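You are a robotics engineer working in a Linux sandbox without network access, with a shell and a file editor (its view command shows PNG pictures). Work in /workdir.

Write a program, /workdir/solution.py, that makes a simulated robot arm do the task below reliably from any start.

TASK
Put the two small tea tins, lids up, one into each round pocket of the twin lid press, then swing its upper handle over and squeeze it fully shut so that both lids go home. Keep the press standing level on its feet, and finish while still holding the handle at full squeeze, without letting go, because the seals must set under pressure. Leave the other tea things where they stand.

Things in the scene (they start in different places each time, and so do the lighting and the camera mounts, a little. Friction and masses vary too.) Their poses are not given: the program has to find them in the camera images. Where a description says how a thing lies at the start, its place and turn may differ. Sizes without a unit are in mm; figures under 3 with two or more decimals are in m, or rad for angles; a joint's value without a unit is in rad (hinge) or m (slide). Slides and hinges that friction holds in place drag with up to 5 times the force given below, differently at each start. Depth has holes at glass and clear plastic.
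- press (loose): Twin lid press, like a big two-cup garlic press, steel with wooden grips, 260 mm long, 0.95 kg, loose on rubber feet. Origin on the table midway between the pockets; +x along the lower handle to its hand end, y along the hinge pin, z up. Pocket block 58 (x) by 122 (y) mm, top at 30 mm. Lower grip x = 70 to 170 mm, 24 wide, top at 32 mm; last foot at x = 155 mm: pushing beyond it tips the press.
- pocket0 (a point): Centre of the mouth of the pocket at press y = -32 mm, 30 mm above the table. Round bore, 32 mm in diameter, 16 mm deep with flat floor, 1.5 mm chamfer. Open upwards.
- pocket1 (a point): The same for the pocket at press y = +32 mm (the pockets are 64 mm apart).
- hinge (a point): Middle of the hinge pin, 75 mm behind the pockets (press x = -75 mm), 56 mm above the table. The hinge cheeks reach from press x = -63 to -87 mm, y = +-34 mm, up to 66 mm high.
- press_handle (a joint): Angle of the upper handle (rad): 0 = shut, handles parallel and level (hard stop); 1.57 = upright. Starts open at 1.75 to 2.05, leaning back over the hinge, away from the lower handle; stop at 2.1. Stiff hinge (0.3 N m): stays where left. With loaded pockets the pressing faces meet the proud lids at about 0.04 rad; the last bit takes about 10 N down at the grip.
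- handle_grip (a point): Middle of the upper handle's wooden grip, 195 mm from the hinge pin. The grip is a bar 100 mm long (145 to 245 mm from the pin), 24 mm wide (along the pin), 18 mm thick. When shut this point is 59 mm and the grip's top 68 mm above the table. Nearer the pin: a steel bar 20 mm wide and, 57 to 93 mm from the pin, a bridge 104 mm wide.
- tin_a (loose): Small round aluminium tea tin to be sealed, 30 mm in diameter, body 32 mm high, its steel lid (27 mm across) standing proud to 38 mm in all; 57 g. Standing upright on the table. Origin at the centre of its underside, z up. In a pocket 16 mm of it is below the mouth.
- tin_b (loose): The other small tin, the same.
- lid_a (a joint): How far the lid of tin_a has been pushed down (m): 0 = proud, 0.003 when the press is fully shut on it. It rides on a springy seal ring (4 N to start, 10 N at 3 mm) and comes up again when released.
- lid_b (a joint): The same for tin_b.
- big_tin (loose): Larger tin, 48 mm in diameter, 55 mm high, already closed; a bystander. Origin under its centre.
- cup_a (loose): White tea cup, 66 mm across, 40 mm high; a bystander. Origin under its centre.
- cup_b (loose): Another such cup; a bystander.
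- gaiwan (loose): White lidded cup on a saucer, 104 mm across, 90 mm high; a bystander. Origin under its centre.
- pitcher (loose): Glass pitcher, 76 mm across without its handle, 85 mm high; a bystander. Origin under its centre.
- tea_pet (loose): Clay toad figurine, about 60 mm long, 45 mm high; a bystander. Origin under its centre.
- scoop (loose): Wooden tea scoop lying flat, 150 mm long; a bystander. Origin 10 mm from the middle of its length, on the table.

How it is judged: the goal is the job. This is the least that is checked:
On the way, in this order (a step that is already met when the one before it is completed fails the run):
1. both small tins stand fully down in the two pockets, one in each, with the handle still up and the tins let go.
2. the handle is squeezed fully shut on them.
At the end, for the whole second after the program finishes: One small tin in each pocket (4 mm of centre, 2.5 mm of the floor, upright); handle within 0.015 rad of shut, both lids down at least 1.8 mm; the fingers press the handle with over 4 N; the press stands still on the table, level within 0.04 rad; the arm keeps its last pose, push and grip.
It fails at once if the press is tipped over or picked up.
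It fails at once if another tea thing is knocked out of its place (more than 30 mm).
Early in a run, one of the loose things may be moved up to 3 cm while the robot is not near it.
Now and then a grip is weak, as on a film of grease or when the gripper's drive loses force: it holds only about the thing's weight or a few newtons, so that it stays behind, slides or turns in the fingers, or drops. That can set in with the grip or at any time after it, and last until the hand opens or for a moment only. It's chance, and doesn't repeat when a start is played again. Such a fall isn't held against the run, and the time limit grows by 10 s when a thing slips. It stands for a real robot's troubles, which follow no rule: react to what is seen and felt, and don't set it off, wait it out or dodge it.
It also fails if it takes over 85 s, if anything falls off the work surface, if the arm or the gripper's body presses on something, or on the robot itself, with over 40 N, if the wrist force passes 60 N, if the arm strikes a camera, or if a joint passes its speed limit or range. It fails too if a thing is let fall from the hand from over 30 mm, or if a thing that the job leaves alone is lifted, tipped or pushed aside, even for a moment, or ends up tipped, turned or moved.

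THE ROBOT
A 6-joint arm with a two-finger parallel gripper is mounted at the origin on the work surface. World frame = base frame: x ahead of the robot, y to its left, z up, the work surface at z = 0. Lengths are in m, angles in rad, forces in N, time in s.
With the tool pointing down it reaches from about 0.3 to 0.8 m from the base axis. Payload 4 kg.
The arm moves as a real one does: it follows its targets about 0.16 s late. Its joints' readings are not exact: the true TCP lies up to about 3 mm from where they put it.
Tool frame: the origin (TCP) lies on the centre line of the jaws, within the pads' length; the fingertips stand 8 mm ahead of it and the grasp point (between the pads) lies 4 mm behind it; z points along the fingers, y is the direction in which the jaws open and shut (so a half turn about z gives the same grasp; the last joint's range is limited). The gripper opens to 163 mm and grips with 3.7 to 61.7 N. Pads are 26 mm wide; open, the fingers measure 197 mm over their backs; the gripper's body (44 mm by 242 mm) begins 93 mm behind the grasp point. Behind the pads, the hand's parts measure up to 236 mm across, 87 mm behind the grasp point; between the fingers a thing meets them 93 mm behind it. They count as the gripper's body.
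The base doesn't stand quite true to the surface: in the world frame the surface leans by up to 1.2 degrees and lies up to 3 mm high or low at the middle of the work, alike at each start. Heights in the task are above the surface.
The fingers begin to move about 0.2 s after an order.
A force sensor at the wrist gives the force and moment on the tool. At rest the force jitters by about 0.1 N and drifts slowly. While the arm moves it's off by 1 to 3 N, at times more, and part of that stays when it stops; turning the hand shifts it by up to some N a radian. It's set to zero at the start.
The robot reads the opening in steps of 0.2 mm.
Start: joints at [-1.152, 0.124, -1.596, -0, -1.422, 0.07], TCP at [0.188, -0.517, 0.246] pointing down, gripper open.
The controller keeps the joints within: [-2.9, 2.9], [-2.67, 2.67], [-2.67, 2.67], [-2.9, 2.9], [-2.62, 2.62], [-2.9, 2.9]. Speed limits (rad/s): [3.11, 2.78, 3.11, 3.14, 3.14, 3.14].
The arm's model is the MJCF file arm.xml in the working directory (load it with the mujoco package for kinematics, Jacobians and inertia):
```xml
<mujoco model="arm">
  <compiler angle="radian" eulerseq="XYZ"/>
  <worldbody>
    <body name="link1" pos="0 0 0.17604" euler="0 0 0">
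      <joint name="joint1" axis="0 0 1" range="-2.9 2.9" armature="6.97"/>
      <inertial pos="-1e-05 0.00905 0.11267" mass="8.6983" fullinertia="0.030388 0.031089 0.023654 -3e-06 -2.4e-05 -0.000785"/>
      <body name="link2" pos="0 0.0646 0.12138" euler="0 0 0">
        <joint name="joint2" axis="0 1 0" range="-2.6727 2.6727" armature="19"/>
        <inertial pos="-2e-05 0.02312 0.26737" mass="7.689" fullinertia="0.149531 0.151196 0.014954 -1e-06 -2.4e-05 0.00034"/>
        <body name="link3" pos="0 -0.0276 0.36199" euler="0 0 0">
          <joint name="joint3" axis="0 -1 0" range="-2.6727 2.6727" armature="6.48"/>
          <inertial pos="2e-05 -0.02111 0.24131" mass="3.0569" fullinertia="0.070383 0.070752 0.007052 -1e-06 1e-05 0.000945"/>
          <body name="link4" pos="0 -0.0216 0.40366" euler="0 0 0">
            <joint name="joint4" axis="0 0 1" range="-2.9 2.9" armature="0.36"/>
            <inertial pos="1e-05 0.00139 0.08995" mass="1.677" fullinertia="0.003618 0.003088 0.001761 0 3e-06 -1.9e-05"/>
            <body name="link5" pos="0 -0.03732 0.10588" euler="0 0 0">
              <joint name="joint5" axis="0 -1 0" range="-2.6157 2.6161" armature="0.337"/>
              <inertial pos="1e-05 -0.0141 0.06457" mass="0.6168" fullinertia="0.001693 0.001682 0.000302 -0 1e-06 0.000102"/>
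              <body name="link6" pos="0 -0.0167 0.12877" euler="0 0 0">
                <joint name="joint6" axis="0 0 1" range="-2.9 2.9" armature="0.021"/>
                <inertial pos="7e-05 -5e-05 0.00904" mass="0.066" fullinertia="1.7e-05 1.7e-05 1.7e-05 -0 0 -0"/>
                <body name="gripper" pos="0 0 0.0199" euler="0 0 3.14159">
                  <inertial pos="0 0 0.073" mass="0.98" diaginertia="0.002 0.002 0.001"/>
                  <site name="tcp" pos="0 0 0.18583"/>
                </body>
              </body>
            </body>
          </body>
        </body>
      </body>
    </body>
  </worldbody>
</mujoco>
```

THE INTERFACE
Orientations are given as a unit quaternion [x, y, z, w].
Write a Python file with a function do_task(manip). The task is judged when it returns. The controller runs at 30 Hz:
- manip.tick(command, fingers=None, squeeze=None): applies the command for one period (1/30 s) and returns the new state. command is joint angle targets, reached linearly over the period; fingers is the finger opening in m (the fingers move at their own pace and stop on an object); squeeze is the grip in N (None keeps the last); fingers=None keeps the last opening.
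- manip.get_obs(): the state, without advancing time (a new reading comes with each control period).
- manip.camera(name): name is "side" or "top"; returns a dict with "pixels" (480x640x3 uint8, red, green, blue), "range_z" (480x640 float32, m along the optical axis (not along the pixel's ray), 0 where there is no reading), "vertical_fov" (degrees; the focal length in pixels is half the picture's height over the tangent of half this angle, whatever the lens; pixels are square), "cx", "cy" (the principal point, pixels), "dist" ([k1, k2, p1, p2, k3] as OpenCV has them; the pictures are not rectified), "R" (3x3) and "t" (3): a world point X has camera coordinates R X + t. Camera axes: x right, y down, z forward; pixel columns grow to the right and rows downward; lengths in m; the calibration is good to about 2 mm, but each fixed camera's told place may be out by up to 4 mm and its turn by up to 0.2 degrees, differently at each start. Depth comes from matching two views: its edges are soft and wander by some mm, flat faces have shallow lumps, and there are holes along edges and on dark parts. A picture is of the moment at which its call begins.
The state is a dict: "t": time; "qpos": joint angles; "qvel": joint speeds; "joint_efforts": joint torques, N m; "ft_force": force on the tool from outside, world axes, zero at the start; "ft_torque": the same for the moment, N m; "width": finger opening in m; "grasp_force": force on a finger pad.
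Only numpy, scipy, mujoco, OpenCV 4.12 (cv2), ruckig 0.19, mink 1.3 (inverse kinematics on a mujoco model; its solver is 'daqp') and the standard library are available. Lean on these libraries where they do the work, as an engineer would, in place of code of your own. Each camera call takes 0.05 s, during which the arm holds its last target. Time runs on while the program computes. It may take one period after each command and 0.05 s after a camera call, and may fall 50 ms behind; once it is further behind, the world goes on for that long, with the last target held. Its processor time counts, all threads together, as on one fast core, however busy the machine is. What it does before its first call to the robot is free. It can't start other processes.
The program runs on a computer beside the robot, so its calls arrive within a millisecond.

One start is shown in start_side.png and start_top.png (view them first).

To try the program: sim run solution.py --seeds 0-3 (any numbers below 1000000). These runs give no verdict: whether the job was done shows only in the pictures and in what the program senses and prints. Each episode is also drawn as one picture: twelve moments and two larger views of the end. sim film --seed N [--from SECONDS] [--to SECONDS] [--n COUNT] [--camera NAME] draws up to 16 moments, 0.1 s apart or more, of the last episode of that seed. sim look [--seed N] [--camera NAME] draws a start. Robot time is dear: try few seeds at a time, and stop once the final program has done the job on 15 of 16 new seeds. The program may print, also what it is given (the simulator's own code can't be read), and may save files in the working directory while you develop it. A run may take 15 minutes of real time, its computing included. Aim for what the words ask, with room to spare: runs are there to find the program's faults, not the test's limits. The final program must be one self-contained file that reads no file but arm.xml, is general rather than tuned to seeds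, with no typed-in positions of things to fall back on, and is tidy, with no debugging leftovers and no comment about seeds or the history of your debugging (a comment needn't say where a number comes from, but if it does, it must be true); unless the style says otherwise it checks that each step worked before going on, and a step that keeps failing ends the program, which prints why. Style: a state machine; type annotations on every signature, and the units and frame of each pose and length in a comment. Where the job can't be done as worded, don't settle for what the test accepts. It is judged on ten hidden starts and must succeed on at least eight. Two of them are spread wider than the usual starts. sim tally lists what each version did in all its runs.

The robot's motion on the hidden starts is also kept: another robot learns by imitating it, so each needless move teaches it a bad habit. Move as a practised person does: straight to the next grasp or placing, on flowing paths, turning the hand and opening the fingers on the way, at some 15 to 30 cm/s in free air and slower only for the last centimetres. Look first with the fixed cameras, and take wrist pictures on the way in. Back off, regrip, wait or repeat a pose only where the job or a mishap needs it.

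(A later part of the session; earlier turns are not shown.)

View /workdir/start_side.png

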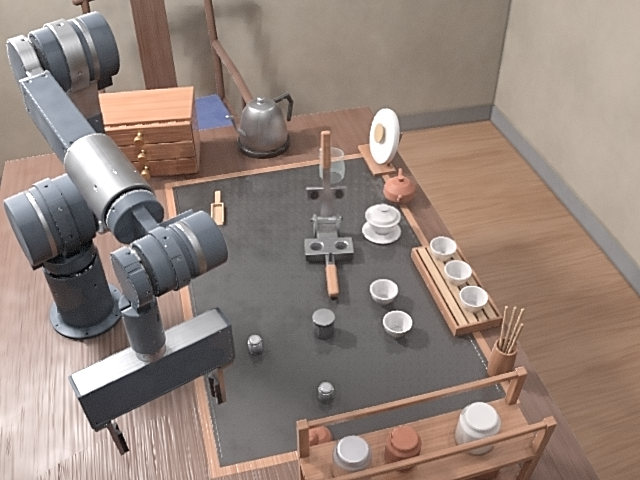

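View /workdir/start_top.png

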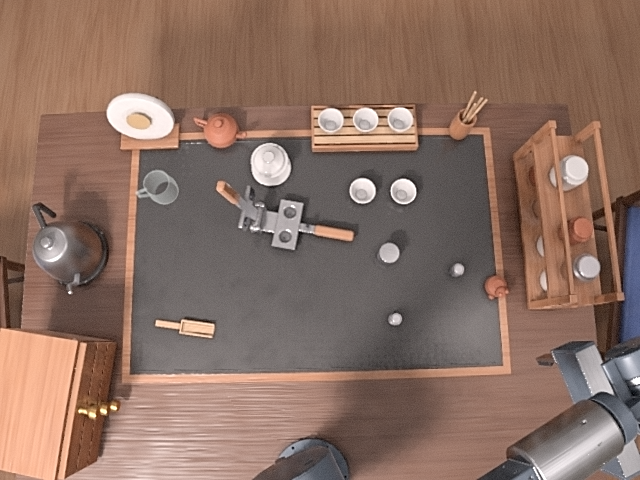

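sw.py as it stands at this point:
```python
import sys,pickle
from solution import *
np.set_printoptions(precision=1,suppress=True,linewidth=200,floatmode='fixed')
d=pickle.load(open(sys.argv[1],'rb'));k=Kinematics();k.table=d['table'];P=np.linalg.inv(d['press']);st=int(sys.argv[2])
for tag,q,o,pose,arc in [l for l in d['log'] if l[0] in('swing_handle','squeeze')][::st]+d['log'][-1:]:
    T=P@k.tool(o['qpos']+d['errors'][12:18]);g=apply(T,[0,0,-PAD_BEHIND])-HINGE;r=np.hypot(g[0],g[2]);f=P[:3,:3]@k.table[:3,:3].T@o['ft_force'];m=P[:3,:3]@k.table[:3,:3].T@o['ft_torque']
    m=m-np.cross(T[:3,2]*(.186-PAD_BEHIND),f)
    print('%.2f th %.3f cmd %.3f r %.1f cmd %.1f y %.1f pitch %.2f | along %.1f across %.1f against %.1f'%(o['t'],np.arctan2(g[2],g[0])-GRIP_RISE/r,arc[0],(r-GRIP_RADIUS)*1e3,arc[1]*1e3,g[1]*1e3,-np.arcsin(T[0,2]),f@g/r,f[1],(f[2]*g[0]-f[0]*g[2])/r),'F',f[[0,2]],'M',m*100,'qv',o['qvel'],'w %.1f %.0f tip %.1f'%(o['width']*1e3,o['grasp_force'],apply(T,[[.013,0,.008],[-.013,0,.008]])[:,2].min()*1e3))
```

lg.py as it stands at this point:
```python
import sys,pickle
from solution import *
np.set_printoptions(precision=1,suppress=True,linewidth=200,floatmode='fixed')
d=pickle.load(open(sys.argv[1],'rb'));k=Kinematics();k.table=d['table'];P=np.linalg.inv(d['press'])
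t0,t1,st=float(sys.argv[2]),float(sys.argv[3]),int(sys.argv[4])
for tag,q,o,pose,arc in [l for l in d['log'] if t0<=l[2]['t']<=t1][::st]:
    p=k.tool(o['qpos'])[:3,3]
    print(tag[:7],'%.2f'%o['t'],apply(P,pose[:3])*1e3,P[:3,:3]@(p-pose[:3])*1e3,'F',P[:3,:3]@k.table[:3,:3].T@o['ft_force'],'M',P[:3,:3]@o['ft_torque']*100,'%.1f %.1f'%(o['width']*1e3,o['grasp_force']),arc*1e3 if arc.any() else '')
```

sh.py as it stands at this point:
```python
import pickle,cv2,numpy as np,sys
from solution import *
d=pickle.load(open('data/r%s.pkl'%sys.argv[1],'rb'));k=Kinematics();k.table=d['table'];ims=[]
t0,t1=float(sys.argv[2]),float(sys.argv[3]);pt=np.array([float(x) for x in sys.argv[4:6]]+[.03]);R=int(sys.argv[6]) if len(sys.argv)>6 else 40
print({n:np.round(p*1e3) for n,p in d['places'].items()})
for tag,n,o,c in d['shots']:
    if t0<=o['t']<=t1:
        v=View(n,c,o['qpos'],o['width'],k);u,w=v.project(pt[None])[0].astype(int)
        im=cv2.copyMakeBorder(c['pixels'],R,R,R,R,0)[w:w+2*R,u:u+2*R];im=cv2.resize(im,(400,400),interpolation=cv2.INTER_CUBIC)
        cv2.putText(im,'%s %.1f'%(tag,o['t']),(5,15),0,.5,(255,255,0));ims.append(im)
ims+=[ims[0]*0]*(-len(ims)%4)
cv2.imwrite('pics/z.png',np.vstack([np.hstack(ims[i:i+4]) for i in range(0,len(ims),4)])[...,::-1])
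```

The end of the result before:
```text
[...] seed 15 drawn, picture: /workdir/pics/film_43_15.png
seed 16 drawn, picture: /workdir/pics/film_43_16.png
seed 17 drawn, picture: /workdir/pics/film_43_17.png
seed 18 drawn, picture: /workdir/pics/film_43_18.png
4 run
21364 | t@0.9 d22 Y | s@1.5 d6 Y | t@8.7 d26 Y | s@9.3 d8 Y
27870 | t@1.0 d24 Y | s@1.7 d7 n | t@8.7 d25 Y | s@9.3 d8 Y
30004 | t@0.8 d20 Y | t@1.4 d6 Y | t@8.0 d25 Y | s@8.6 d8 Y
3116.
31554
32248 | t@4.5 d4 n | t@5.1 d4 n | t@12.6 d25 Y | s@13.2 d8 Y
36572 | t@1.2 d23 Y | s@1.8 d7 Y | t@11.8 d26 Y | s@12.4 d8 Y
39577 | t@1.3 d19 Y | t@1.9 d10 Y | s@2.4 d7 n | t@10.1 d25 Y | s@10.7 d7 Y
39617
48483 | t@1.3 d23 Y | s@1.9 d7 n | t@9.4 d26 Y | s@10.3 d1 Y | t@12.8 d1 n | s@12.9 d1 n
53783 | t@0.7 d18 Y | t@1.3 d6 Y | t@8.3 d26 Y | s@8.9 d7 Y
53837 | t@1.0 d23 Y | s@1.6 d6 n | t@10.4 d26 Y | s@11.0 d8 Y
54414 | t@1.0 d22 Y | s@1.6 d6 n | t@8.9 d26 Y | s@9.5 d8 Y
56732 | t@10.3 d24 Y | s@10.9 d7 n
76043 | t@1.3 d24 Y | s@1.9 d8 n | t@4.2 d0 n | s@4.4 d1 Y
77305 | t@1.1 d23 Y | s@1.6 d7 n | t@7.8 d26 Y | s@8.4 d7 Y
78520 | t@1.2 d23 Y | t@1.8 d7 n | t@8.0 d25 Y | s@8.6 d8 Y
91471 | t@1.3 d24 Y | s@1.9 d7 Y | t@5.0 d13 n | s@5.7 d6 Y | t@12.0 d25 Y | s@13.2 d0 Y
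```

```bash
cd /workdir && python sw.py data/r78520.pkl 5 | cut -c1-128,165-200; python lg.py data/r32248.pkl 1.0 3.1 3 | cut -c1-120; sim film --seed 15 --from 0.6 --to 3.0 --n 9 --camera top; python sh.py 32248 0 6 .5 -.3 70
```

```text
15.95 th 2.063 cmd 2.066 r 0.7 cmd -1.5 y 0.1 pitch 0.00 | along 3.0 across -0.2 against -1.8 F [0.1 3.5] M [  7.6 -16.6  -1.6]  23.6 60 tip 248.6
16.12 th 2.065 cmd 2.039 r 0.7 cmd -1.7 y -0.1 pitch 0.00 | along 6.0 across 0.1 against -2.0 F [-1.2  6.2] M [ 13.0 -37.9  -6.5 w 23.6 60 tip 248.3
16.28 th 2.049 cmd 1.963 r 0.7 cmd -1.6 y -0.7 pitch 0.04 | along 14.7 across 3.9 against 1.1 F [-7.9 12.4] M [   8.8 -114.6    .2] w 23.6 60 tip 249.6
16.45 th 1.969 cmd 1.885 r 0.9 cmd -1.4 y -1.1 pitch 0.12 | along 4.9 across 3.1 against 1.7 F [-3.5  3.9] M [ 37.0 -82.2  16.9]w 23.6 60 tip 257.0
16.62 th 1.888 cmd 1.806 r 0.9 cmd -2.0 y -0.9 pitch 0.20 | along 4.8 across 3.5 against 0.5 F [-2.0  4.4] M [ 20.1 -73.2  18.7]w 23.6 60 tip 263.0
16.78 th 1.810 cmd 1.727 r 0.9 cmd -2.6 y -0.7 pitch 0.28 | along 7.6 across 1.4 against 0.1 F [-2.0  7.3] M [  21.1 -101.9   124] w 23.6 60 tip 267.4
16.95 th 1.733 cmd 1.649 r 1.0 cmd -3.1 y -0.6 pitch 0.36 | along 11.8 across -1.0 against -0.4 F [-1.7 11.6] M [  29.0 -122.9  -0.5] w 23.6 60 tip 270.5
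17.12 th 1.656 cmd 1.570 r 1.0 cmd -3.2 y -0.6 pitch 0.45 | along 14.7 across -0.9 against -0.5 F [-1.0 14.7] M [   5.6 -136.2  -0.6] w 23.6 60 tip 272.4
17.28 th 1.577 cmd 1.490 r 1.0 cmd -3.3 y -0.6 pitch 0.52 | along 14.9 across -1.4 against 0.2 F [-0.5 14.9] M [ -4.1 -97.0  23.] w 23.6 60 tip 273.1
17.45 th 1.499 cmd 1.378 r 1.0 cmd -3.3 y -0.3 pitch 0.57 | along 12.2 across -3.3 against 5.6 F [-4.9 12.5] M [-19.6  16.5  28.] w 23.6 60 tip 272.5
17.62 th 1.390 cmd 1.249 r 0.3 cmd -2.5 y 0.3 pitch 0.60 | along 9.1 across -3.8 against 8.0 F [-6.4 10.3] M [-17.3  37.7  13.5]w 23.6 60 tip 268.7
17.78 th 1.261 cmd 1.121 r -0.7 cmd -1.7 y -0.2 pitch 0.59 | along 1.2 across -2.2 against 7.2 F [-6.6  3.3] M [ 6.8 29.1 15.4]  23.8 60 tip 261.0
17.95 th 1.136 cmd 0.992 r -1.3 cmd -1.2 y -0.4 pitch 0.56 | along -0.5 across -0.9 against 7.1 F [-6.7  2.5] M [-7.5 36.1 31.9]w 23.8 60 tip 250.3
18.12 th 1.008 cmd 0.863 r -1.5 cmd -0.5 y -0.4 pitch 0.49 | along 5.8 across -2.9 against 8.1 F [-3.9  9.1] M [-14.0  25.0  29.] w 23.8 60 tip 236.7
18.28 th 0.878 cmd 0.734 r -0.3 cmd 0.4 y 0.5 pitch 0.41 | along -0.9 across -2.6 against 5.4 F [-4.8  2.6] M [-38.0  66.0  44.4 w 23.8 60 tip 220.8
18.45 th 0.746 cmd 0.606 r 0.8 cmd 1.2 y 0.5 pitch 0.32 | along 8.5 across -3.7 against 5.3 F [2.5 9.7] M [-51.2  53.8  48.4] qv3.6 60 tip 201.5
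18.62 th 0.615 cmd 0.477 r 2.1 cmd 2.6 y -0.2 pitch 0.22 | along 13.3 across -3.4 against 6.6 F [ 6.9 13.2] M [-32.1  35.2  37.4 w 23.6 60 tip 179.5
18.78 th 0.484 cmd 0.348 r 3.2 cmd 4.0 y -0.3 pitch 0.14 | along 14.1 across -3.5 against 5.1 F [10.0 11.2] M [-9.5 48.3 29.6] q23.6 60 tip 154.8
18.95 th 0.353 cmd 0.219 r 4.0 cmd 5.5 y -0.3 pitch 0.07 | along 12.4 across -1.7 against 5.3 F [9.7 9.4] M [-4.8 42.9 26.1] qv .6 60 tip 127.9
19.12 th 0.223 cmd 0.093 r 4.7 cmd 6.7 y -0.2 pitch 0.02 | along 10.5 across 1.0 against 4.6 F [9.2 7.0] M [-27.3  42.3  23.9] q23.6 60 tip 99.1
19.28 th 0.099 cmd 0.016 r 4.7 cmd 7.5 y -0.7 pitch 0.00 | along 7.6 across 3.8 against 3.4 F [7.2 4.2] M [-23.7  39.4  12.6] qv3.4 60 tip 70.5
19.45 th 0.038 cmd 0.014 r 4.8 cmd 8.1 y -0.7 pitch 0.00 | along 10.0 across -7.8 against 41.3 F [ 7.9 41.7] M [-33.8  60.8  12.] w 23.4 60 tip 55.9
19.62 th 0.032 cmd 0.017 r 4.9 cmd 8.5 y -0.6 pitch 0.00 | along 5.9 across -11.6 against 40.7 F [ 4.0 41.0] M [-27.2  66.9  14.] w 23.4 60 tip 54.7
19.78 th 0.034 cmd 0.019 r 4.9 cmd 8.7 y -0.7 pitch 0.00 | along 1.4 across -9.1 against 33.4 F [-0.2 33.4] M [-27.9  65.2  12.6 w 23.4 60 tip 55.0
19.95 th 0.035 cmd 0.019 r 4.9 cmd 8.7 y -0.7 pitch 0.00 | along -1.2 across -8.0 against 31.5 F [-2.7 31.5] M [-33.1  62.4  12.] w 23.4 60 tip 55.4
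21.23 th 0.023 cmd 0.025 r -6.9 cmd -7.0 y -1.1 pitch -0.00 | along -0.9 across -1.1 against 1.6 F [-1.0  1.6] M [-11.7  -8.1  2.0] w 22.6 60 tip 52.2
21.40 th 0.023 cmd 0.017 r -6.9 cmd -7.0 y -1.1 pitch -0.00 | along 0.8 across -2.3 against 2.8 F [0.7 2.8] M [-13.6  -7.2  24.4 w 22.6 60 tip 52.2
21.57 th 0.023 cmd 0.009 r -6.9 cmd -6.9 y -0.9 pitch -0.00 | along 5.6 across -6.9 against 6.1 F [5.4 6.3] M [-19.6  -3.1  26.3 w 22.6 60 tip 52.1
21.73 th 0.019 cmd 0.001 r -7.1 cmd -6.6 y -0.4 pitch -0.00 | along 7.9 across -8.0 against 8.4 F [7.6 8.6] M [-26.3  11.5  42.2 w 22.6 60 tip 51.4
21.90 th 0.014 cmd -0.006 r -7.0 cmd -6.2 y -0.3 pitch -0.00 | along 9.2 across -8.0 against 13.3 F [ 8.8 13.5] M [-32.1  36.5  0.0] w 22.6 60 tip 50.1
22.07 th 0.008 cmd -0.014 r -6.9 cmd -5.7 y -0.3 pitch 0.00 | along 10.3 across -8.3 against 18.2 F [ 9.9 18.4] M [-34.7  60.2  0.0] w 22.6 60 tip 48.9
22.23 th 0.004 cmd -0.010 r -6.9 cmd -5.2 y -0.4 pitch 0.00 | along 9.6 across -6.7 against 21.0 F [ 9.2 21.1] M [-40.6  75.3  3.0] w 22.6 60 tip 48.0
22.40 th 0.004 cmd -0.012 r -6.9 cmd -4.8 y -0.4 pitch 0.00 | along 8.6 across -5.3 against 22.0 F [ 8.2 22.2] M [-37.7  78.3  3.0] w 22.6 60 tip 47.8
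22.57 th 0.002 cmd -0.013 r -6.8 cmd -4.3 y -0.4 pitch 0.00 | along 8.3 across -3.7 against 22.9 F [ 7.9 23.0] M [-44.7  81.8  3.0] w 22.6 60 tip 47.5
22.73 th 0.002 cmd -0.014 r -6.8 cmd -4.0 y -0.4 pitch 0.00 | along 7.7 across -2.9 against 23.0 F [ 7.3 23.1] M [-47.8  82.9  2.0] w 22.6 60 tip 47.4
23.80 th 0.001 cmd -0.014 r -6.8 cmd -3.7 y -0.4 pitch 0.00 | along 7.3 across -2.0 against 23.4 F [ 6.9 23.5] M [-51.8  83.4  2.0] w 22.6 60 tip 47.3
reach_t 1.02 [ 626.7 -327.7  178.6] [ 19.4 -36.1  20.1] F [ 0.8  0.0 -0.2] M [ 1.6  0.0 -0.1] 73.4 0.0 
reach_t 1.17 [ 607.7 -292.3  158.4] [ 19.5 -35.4  21.8] F [-1.4  1.3 -0.4] M [11.1  2.1 -0.2] 55.1 0.0 
reach_t 1.27 [ 595.7 -268.7  144.9] [ 19.4 -36.7  22.8] F [ 0.3 -0.4  0.0] M [ 0.4 -0.4 -1.0] 54.1 0.0 
reach_t 1.37 [ 584.0 -245.1  131.4] [ 19.0 -36.6  22.9] F [-0.2  0.1 -0.7] M [ 2.1  0.3 -0.7] 54.0 0.0 
reach_t 1.47 [ 571.4 -221.5  117.9] [ 19.8 -36.6  22.7] F [-0.0 -0.8 -0.3] M [ 1.9  0.3 -0.5] 54.0 0.0 
reach_t 1.57 [ 558.8 -198.1  104.5] [ 20.2 -36.5  22.5] F [1.2 1.6 0.5] M [ 2.7 -0.3  0.1] 54.0 0.0 
reach_t 1.67 [ 545.2 -172.7   90.0] [ 20.8 -39.3  22.7] F [ 0.0  1.0 -0.1] M [ 4.8 -1.3 -0.4] 54.0 0.0 
reach_t 1.82 [ 537.0 -157.2   81.2] [ 10.1 -25.1  11.0] F [ 0.2  0.6 -0.8] M [ 5.2  3.4 -0.4] 54.0 0.0 
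reach_t 1.92 [ 534.5 -152.6   76.5] [  4.9 -15.2   7.0] F [-0.6  0.2 -0.9] M [ 9.1  2.7 -1.1] 54.0 0.0 
reach_t 2.02 [ 534.1 -151.9   68.2] [ 1.0 -6.5  9.8] F [ 0.2 -0.1  0.6] M [ 7.3  3.1 -0.7] 54.0 0.0 
reach_t 2.12 [ 534.1 -151.9   55.7] [ 0.6 -1.9 16.8] F [-0.6 -0.9  0.0] M [ 2.7  2.9 -0.4] 54.0 0.0 
reach_t 2.22 [ 534.1 -151.9   43.1] [ 2.4  1.1 21.5] F [0.3 0.0 0.8] M [ 3.5 -2.1  0.0] 54.0 0.0 
reach_t 2.32 [ 534.1 -151.9   34.4] [ 2.1  1.2 17.6] F [ 0.7 -0.6 -0.3] M [ 2.7 -1.4  0.0] 54.0 0.0 
reach_t 2.42 [ 534.1 -151.9   31.9] [ 0.3 -0.5  7.2] F [ 0.1  0.2 -0.5] M [ 1.2 -0.4  0.4] 54.0 0.0 
grip_ti 2.52 [ 534.1 -151.9   31.9] [-0.5 -1.3  0.7] F [-0.0 -0.2 -0.3] M [ 1.4  0.7 -0.9] 54.0 0.0 
grip_ti 2.62 [ 534.1 -151.9   31.9] [-0.0 -0.6 -0.1] F [ 0.1 -0.1  0.2] M [ 3.0 -1.1 -0.4] 54.0 0.0 
grip_ti 2.82 [ 534.1 -151.9   31.9] [ 0.2 -0.3 -0.1] F [-0.1 -0.1 -0.1] M [ 0.2  0.6 -0.2] 35.8 0.0 
grip_ti 2.92 [ 534.1 -151.9   31.9] [ 0.1 -0.1 -0.1] F [0.1 0.1 0.1] M [ 2.8 -0.6  0.3] 16.5 0.0 
find_ti 3.02 [ 534.1 -151.9   31.9] [ 0.0  0.0 -0.1] F [0.1 0.1 0.2] M [ 0.6  0.9 -0.1] 2.5 0.0 
picture: /workdir/pics/part_4_15.png
{'press': array([529., 214.]), 'tin1': array([ 438., -362.]), 'tin2': array([ 563., -238.]), 'tin3': array([ 563., -238.])}
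```

View /workdir/pics/part_4_15.png

```bash
cd /workdir && python lg.py data/r78520.pkl 19.1 21.4 1 | cut -c1-150;  sim film --seed 18 --from 19 --to 23 --n 6 --camera side
```

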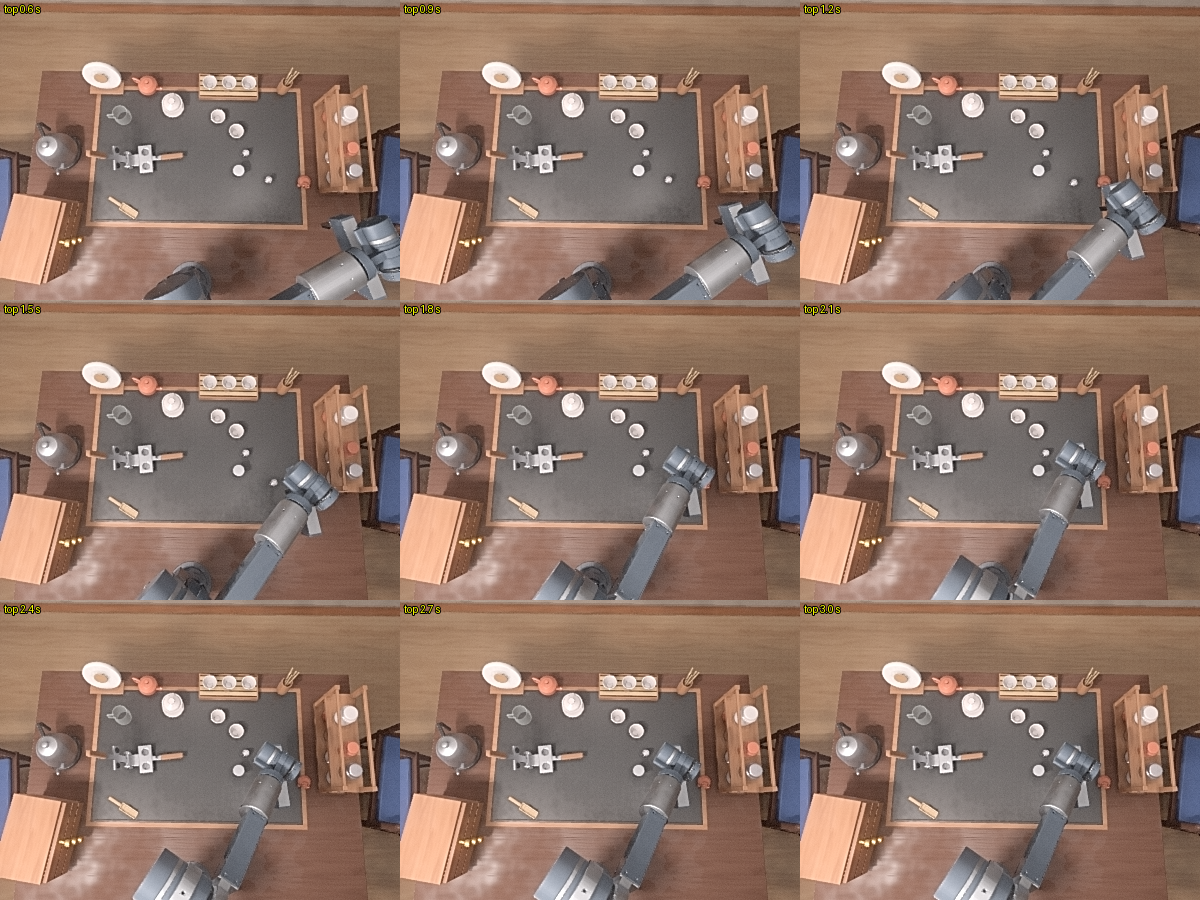

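```text
swing_h 19.12 [163.7  -1.1  77.3] [-7.3  0.9 30.2] F [9.2 1.0 7.0] M [  -9.3 -121.5   25.1] 23.6 60.0 [92.7  6.7 -1.2]
swing_h 19.15 [164.3  -1.1  72.0] [-6.5  0.9 29.5] F [9.5 1.1 6.7] M [  -3.0 -118.8   25.1] 23.6 60.0 [70.7  6.9 -1.2]
swing_h 19.18 [164.9  -1.1  67.4] [-5.7  0.9 28.1] F [8.9 1.6 6.4] M [  11.7 -127.9   23.6] 23.4 60.0 [51.4  7.0 -1.2]
swing_h 19.22 [165.2  -1.1  63.7] [-5.0  0.9 25.9] F [8.1 2.0 5.3] M [  26.4 -114.0   20.3] 23.4 60.0 [35.7  7.2 -1.1]
swing_h 19.25 [165.5  -1.1  60.9] [-4.5  0.7 23.0] F [7.3 2.3 5.0] M [  33.5 -102.3   17.1] 23.4 60.0 [24.2  7.3 -1.1]
swing_h 19.28 [165.7  -1.0  59.0] [-4.2  0.4 19.6] F [7.2 3.8 4.2] M [ 45.9 -90.7  14.1] 23.4 60.0 [16.2  7.5 -1.1]
swing_h 19.32 [165.8  -1.0  57.7] [-3.9  0.2 16.1] F [8.4 5.0 8.2] M [  77.0 -110.8   12.9] 23.4 60.0 [11.0  7.6 -1.0]
swing_h 19.35 [166.0  -0.9  57.0] [-3.7  0.1 13.1] F [ 7.5  2.0 19.6] M [ 27.5 -80.8  12.5] 23.4 60.0 [ 7.8  7.7 -1.0]
swing_h 19.38 [166.2  -0.9  56.5] [-3.6  0.1 10.7] F [ 7.8 -0.9 30.7] M [-28.2 -78.1  15.5] 23.4 60.0 [ 5.8  7.9 -0.9]
squeeze 19.42 [166.3  -0.9  56.5] [-3.6  0.2  8.8] F [ 8.3 -4.8 37.4] M [-111.2  -92.5   12.4] 23.4 60.0 [ 5.8  8.0 -0.9]
squeeze 19.45 [166.4  -0.9  58.4] [-3.5  0.3  5.7] F [ 7.9 -7.8 41.7] M [-177.6  -81.5   12.0] 23.4 60.0 [13.7  8.1 -1.0]
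squeeze 19.48 [166.5  -1.0  58.6] [-3.6  0.4  4.7] F [  7.1 -10.4  42.3] M [-216.3  -70.8   16.3] 23.4 60.0 [14.4  8.2 -1.1]
squeeze 19.52 [166.5  -1.1  58.7] [-3.6  0.5  4.2] F [  5.4 -11.5  41.6] M [-239.4  -37.6   15.4] 23.4 60.0 [15.1  8.3 -1.2]
squeeze 19.55 [166.6  -1.2  58.9] [-3.7  0.7  4.0] F [  4.8 -11.8  41.4] M [-247.6  -21.0   14.5] 23.4 60.0 [15.8  8.4 -1.3]
squeeze 19.58 [166.7  -1.4  59.1] [-3.7  0.8  3.8] F [  4.4 -11.8  41.5] M [-246.3  -13.3   13.0] 23.4 60.0 [16.4  8.5 -1.4]
squeeze 19.62 [166.7  -1.5  59.2] [-3.8  0.9  3.6] F [  4.0 -11.6  41.0] M [-239.3   -5.5   12.6] 23.4 60.0 [17.1  8.5 -1.5]
squeeze 19.65 [166.8  -1.6  59.4] [-3.8  1.0  3.5] F [  3.3 -11.0  38.4] M [-228.5    7.9   11.5] 23.4 60.0 [17.7  8.6 -1.6]
squeeze 19.68 [166.8  -1.7  59.5] [-3.8  1.1  3.4] F [  2.4 -10.4  35.7] M [-216.3   26.4   10.8] 23.4 60.0 [18.2  8.6 -1.8]
squeeze 19.72 [166.8  -1.8  59.5] [-3.9  1.2  3.4] F [ 1.3 -9.7 35.1] M [-206.3   43.6   10.2] 23.4 60.0 [18.4  8.6 -1.9]
squeeze 19.75 [166.9  -1.9  59.6] [-3.9  1.3  3.4] F [ 0.5 -9.2 34.2] M [-199.6   57.4   10.0] 23.4 60.0 [18.7  8.7 -2.0]
squeeze 19.78 [166.9  -2.0  59.6] [-3.9  1.4  3.4] F [-0.2 -9.1 33.4] M [-194.1   70.5   10.3] 23.4 60.0 [18.8  8.7 -2.0]
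squeeze 19.82 [166.9  -2.1  59.7] [-3.9  1.5  3.5] F [-0.7 -8.9 32.8] M [-189.9   80.4   10.3] 23.4 60.0 [18.9  8.7 -2.1]
squeeze 19.85 [166.9  -2.2  59.7] [-3.9  1.6  3.6] F [-1.3 -8.7 32.1] M [-186.6   89.7   10.1] 23.4 60.0 [19.0  8.7 -2.2]
squeeze 19.88 [166.9  -2.3  59.7] [-3.9  1.6  3.7] F [-1.7 -8.5 31.9] M [-184.1  100.3   10.0] 23.4 60.0 [19.0  8.7 -2.3]
squeeze 19.92 [166.9  -2.3  59.7] [-3.9  1.7  3.8] F [-2.1 -8.1 31.6] M [-181.0  107.4    9.3] 23.4 60.0 [19.0  8.7 -2.4]
squeeze 19.95 [166.9  -2.4  59.7] [-3.9  1.8  3.9] F [-2.7 -8.0 31.5] M [-178.0  113.6    9.6] 23.4 60.0 [19.0  8.7 -2.5]
squeeze 19.98 [166.9  -2.5  59.7] [-3.9  1.9  3.9] F [-3.0 -7.8 31.2] M [-175.5  120.7    9.3] 23.4 60.0 [19.0  8.7 -2.6]
squeeze 20.02 [166.8  -2.6  59.7] [-3.9  2.0  3.9] F [-3.4 -7.7 31.1] M [-172.7  126.4    9.1] 23.4 60.0 [19.0  8.6 -2.6]
squeeze 20.05 [166.8  -2.7  59.7] [-3.9  2.0  3.9] F [-3.6 -7.5 31.0] M [-169.4  131.1    8.9] 23.4 60.0 [19.0  8.6 -2.7]
squeeze 20.08 [166.8  -2.7  59.7] [-3.8  2.1  4.0] F [-3.9 -7.2 30.8] M [-167.7  135.5    9.3] 23.4 60.0 [19.0  8.6 -2.8]
regrip_ 20.12 [163.0  -0.6  63.6] [-0.0 -0.0  0.0] F [-4.0 -7.1 30.7] M [-165.4  139.1    8.6] 23.4 60.0 [19.0  8.6 -2.9]
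regrip_ 20.15 [163.0  -0.6  63.6] [-0.0  0.0  0.1] F [-3.8 -7.3 30.8] M [-171.2  135.5    9.4] 23.4 60.0 [19.0  8.6 -2.9]
regrip_ 20.18 [163.0  -0.6  63.6] [-0.0  0.0  0.1] F [-3.5 -7.4 30.8] M [-172.5  128.9   15.8] 23.4 60.0 [19.0  8.6 -2.9]
regrip_ 20.22 [163.0  -0.6  63.6] [-0.1 -0.0  0.2] F [ 1.4 -6.7 28.9] M [-157.0   35.2   20.1] 23.4 60.0 [19.0  8.6 -2.9]
regrip_ 20.25 [163.0  -0.6  63.6] [-0.1 -0.1  0.5] F [ 5.1 -4.3 26.5] M [-104.7  -45.6   23.7] 23.4 60.0 [19.0  8.6 -2.9]
regrip_ 20.28 [163.0  -0.6  63.6] [-0.2 -0.1  0.9] F [ 8.2 -3.9 24.9] M [ -92.4 -110.2   26.8] 23.4 60.0 [19.0  8.6 -2.9]
regrip_ 20.32 [163.0  -0.6  63.6] [-0.3 -0.1  0.9] F [ 0.5  0.1 -0.9] M [-2.9 -8.2  0.4] 25.7 0.0 [19.0  8.6 -2.9]
regrip_ 20.35 [162.9  -0.6  63.6] [-0.3 -0.1  0.8] F [-0.9  0.9  0.4] M [2.8 1.9 0.3] 30.2 0.0 [25.0 -7.0 -0.8]
regrip_ 20.38 [162.7  -0.6  63.6] [-0.1 -0.3  0.7] F [-0.8  0.7  0.2] M [3.1 1.5 1.0] 35.6 0.0 [25.0 -7.0 -0.8]
regrip_ 20.42 [162.1  -0.6  63.4] [ 0.5 -0.4  0.6] F [-0.7  0.1 -0.1] M [-0.9 -0.2  0.6] 41.7 0.0 [25.0 -7.0 -0.8]
regrip_ 20.45 [161.1  -0.7  63.2] [ 1.5 -0.5  0.7] F [-0.6  0.5  0.3] M [3.3 1.5 1.0] 46.9 0.0 [25.0 -7.0 -0.8]
regrip_ 20.48 [159.6  -0.7  62.8] [ 3.0 -0.7  0.8] F [-0.5  0.3  0.2] M [2.0 0.2 0.4] 49.5 0.0 [25.0 -7.0 -0.8]
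regrip_ 20.52 [157.8  -0.7  62.4] [ 4.6 -0.9  1.0] F [-0.5  0.2  0.1] M [ 1.9 -0.6  1.2] 50.7 0.0 [25.0 -7.0 -0.8]
regrip_ 20.55 [156.0  -0.7  61.9] [ 6.0 -1.2  1.1] F [-0.7  0.3  0.3] M [ 1.8 -0.5  0.9] 51.3 0.0 [25.0 -7.0 -0.8]
regrip_ 20.58 [154.2  -0.7  61.5] [ 7.0 -1.4  1.3] F [-0.4 -0.2 -0.0] M [-0.2 -2.0  0.5] 51.6 0.0 [25.0 -7.0 -0.8]
regrip_ 20.62 [152.8  -0.7  61.1] [ 7.2 -1.3  1.3] F [-0.2 -0.2 -0.5] M [ 0.2 -1.0  1.4] 51.8 0.0 [25.0 -7.0 -0.8]
regrip_ 20.65 [151.8  -0.7  60.9] [ 6.6 -1.2  1.3] F [-0.5  0.2 -0.7] M [ 1.5 -0.0  1.1] 52.0 0.0 [25.0 -7.0 -0.8]
regrip_ 20.68 [151.3  -0.7  60.8] [ 5.5 -1.0  1.1] F [-0.6  0.0 -0.1] M [1.3 0.4 0.5] 52.0 0.0 [25.0 -7.0 -0.8]
regrip_ 20.72 [151.2  -0.7  60.7] [ 4.0 -0.8  0.8] F [-1.0  0.4 -0.0] M [1.5 2.2 0.2] 52.0 0.0 [25.0 -7.0 -0.8]
regrip_ 20.75 [151.2  -0.7  60.7] [ 2.7 -0.7  0.5] F [-1.3  0.5 -0.1] M [1.1 3.9 0.2] 52.0 0.0 [25.0 -7.0 -0.8]
regrip_ 20.78 [151.2  -0.7  60.7] [ 1.7 -0.6  0.1] F [-0.9  0.9 -0.1] M [2.4 3.4 0.5] 52.0 0.0 [25.0 -7.0 -0.8]
regrip_ 20.87 [151.2  -0.7  60.7] [ 0.4 -0.6 -0.4] F [-0.6  0.3 -0.1] M [ 1.3  1.8 -0.4] 52.0 0.0 [25.0 -7.0 -0.8]
regrip_ 20.90 [151.2  -0.7  60.7] [ 0.2 -0.6 -0.5] F [-0.6  0.1 -0.1] M [1.3 1.3 0.8] 52.0 0.0 [25.0 -7.0 -0.8]
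regrip_ 20.93 [151.2  -0.7  60.7] [ 0.1 -0.6 -0.4] F [-0.6  0.3  0.1] M [0.6 1.7 1.1] 52.0 0.0 [25.0 -7.0 -0.8]
regrip_ 20.97 [151.2  -0.7  60.7] [ 0.1 -0.5 -0.4] F [-0.4  0.3 -0.1] M [0.7 0.6 0.7] 51.3 0.0 [25.0 -7.0 -0.8]
regrip_ 21.00 [151.2  -0.7  60.7] [ 0.1 -0.5 -0.4] F [-0.4  0.3 -0.2] M [0.7 1.2 1.3] 47.7 0.0 [25.0 -7.0 -0.8]
regrip_ 21.03 [151.2  -0.7  60.7] [ 0.1 -0.4 -0.4] F [-0.5  0.3 -0.2] M [1.0 0.8 0.4] 42.7 0.0 [25.0 -7.0 -0.8]
regrip_ 21.07 [151.2  -0.7  60.7] [ 0.1 -0.4 -0.4] F [-0.4  0.3 -0.2] M [0.4 1.3 0.7] 36.8 0.0 [25.0 -7.0 -0.8]
regrip_ 21.10 [151.2  -0.7  60.7] [ 0.1 -0.4 -0.4] F [-0.6  0.4 -0.1] M [1.5 1.0 0.9] 30.7 0.0 [25.0 -7.0 -0.8]
regrip_ 21.13 [151.2  -0.7  60.7] [ 0.1 -0.4 -0.4] F [-0.4  0.2 -0.2] M [6.3 0.8 0.4] 24.3 0.5 [25.0 -7.0 -0.8]
regrip_ 21.17 [151.2  -0.7  60.7] [ 0.1 -0.3 -0.4] F [-1.0 -1.3  1.5] M [-36.2   9.5  25.5] 22.6 60.0 [25.0 -7.0 -0.8]
regrip_ 21.20 [151.2  -0.7  60.7] [ 0.1 -0.3 -0.4] F [-0.9 -1.1  1.5] M [-34.0   9.3  23.2] 22.6 60.0 [25.0 -7.0 -0.8]
squeeze 21.23 [151.2  -0.7  60.7] [ 0.1 -0.3 -0.4] F [-1.0 -1.1  1.6] M [-32.7   9.7  23.0] 22.6 60.0 [25.0 -7.0 -0.8]
squeeze 21.27 [151.2  -0.7  60.4] [ 0.1 -0.3 -0.1] F [-0.9 -1.1  1.6] M [-33.4   8.9  23.9] 22.6 60.0 [23.4 -7.0 -0.8]
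squeeze 21.30 [151.2  -0.8  60.0] [ 0.1 -0.3  0.3] F [-0.9 -1.2  1.5] M [-32.8   8.9  23.4] 22.6 60.0 [21.9 -7.0 -0.8]
squeeze 21.33 [151.2  -0.8  59.7] [ 0.1 -0.3  0.6] F [-0.9 -1.1  1.6] M [-32.9   8.6  23.4] 22.6 60.0 [20.3 -7.0 -0.8]
squeeze 21.37 [151.2  -0.8  59.3] [ 0.1 -0.3  1.0] F [-0.5 -1.5  1.9] M [-38.0   2.9  23.8] 22.6 60.0 [18.7 -7.0 -0.8]
squeeze 21.40 [151.2  -0.8  59.0] [ 0.1 -0.2  1.4] F [ 0.7 -2.3  2.8] M [-56.0 -19.0  24.1] 22.6 60.0 [17.1 -7.0 -0.9]
picture: /workdir/pics/part_5_18.png
```

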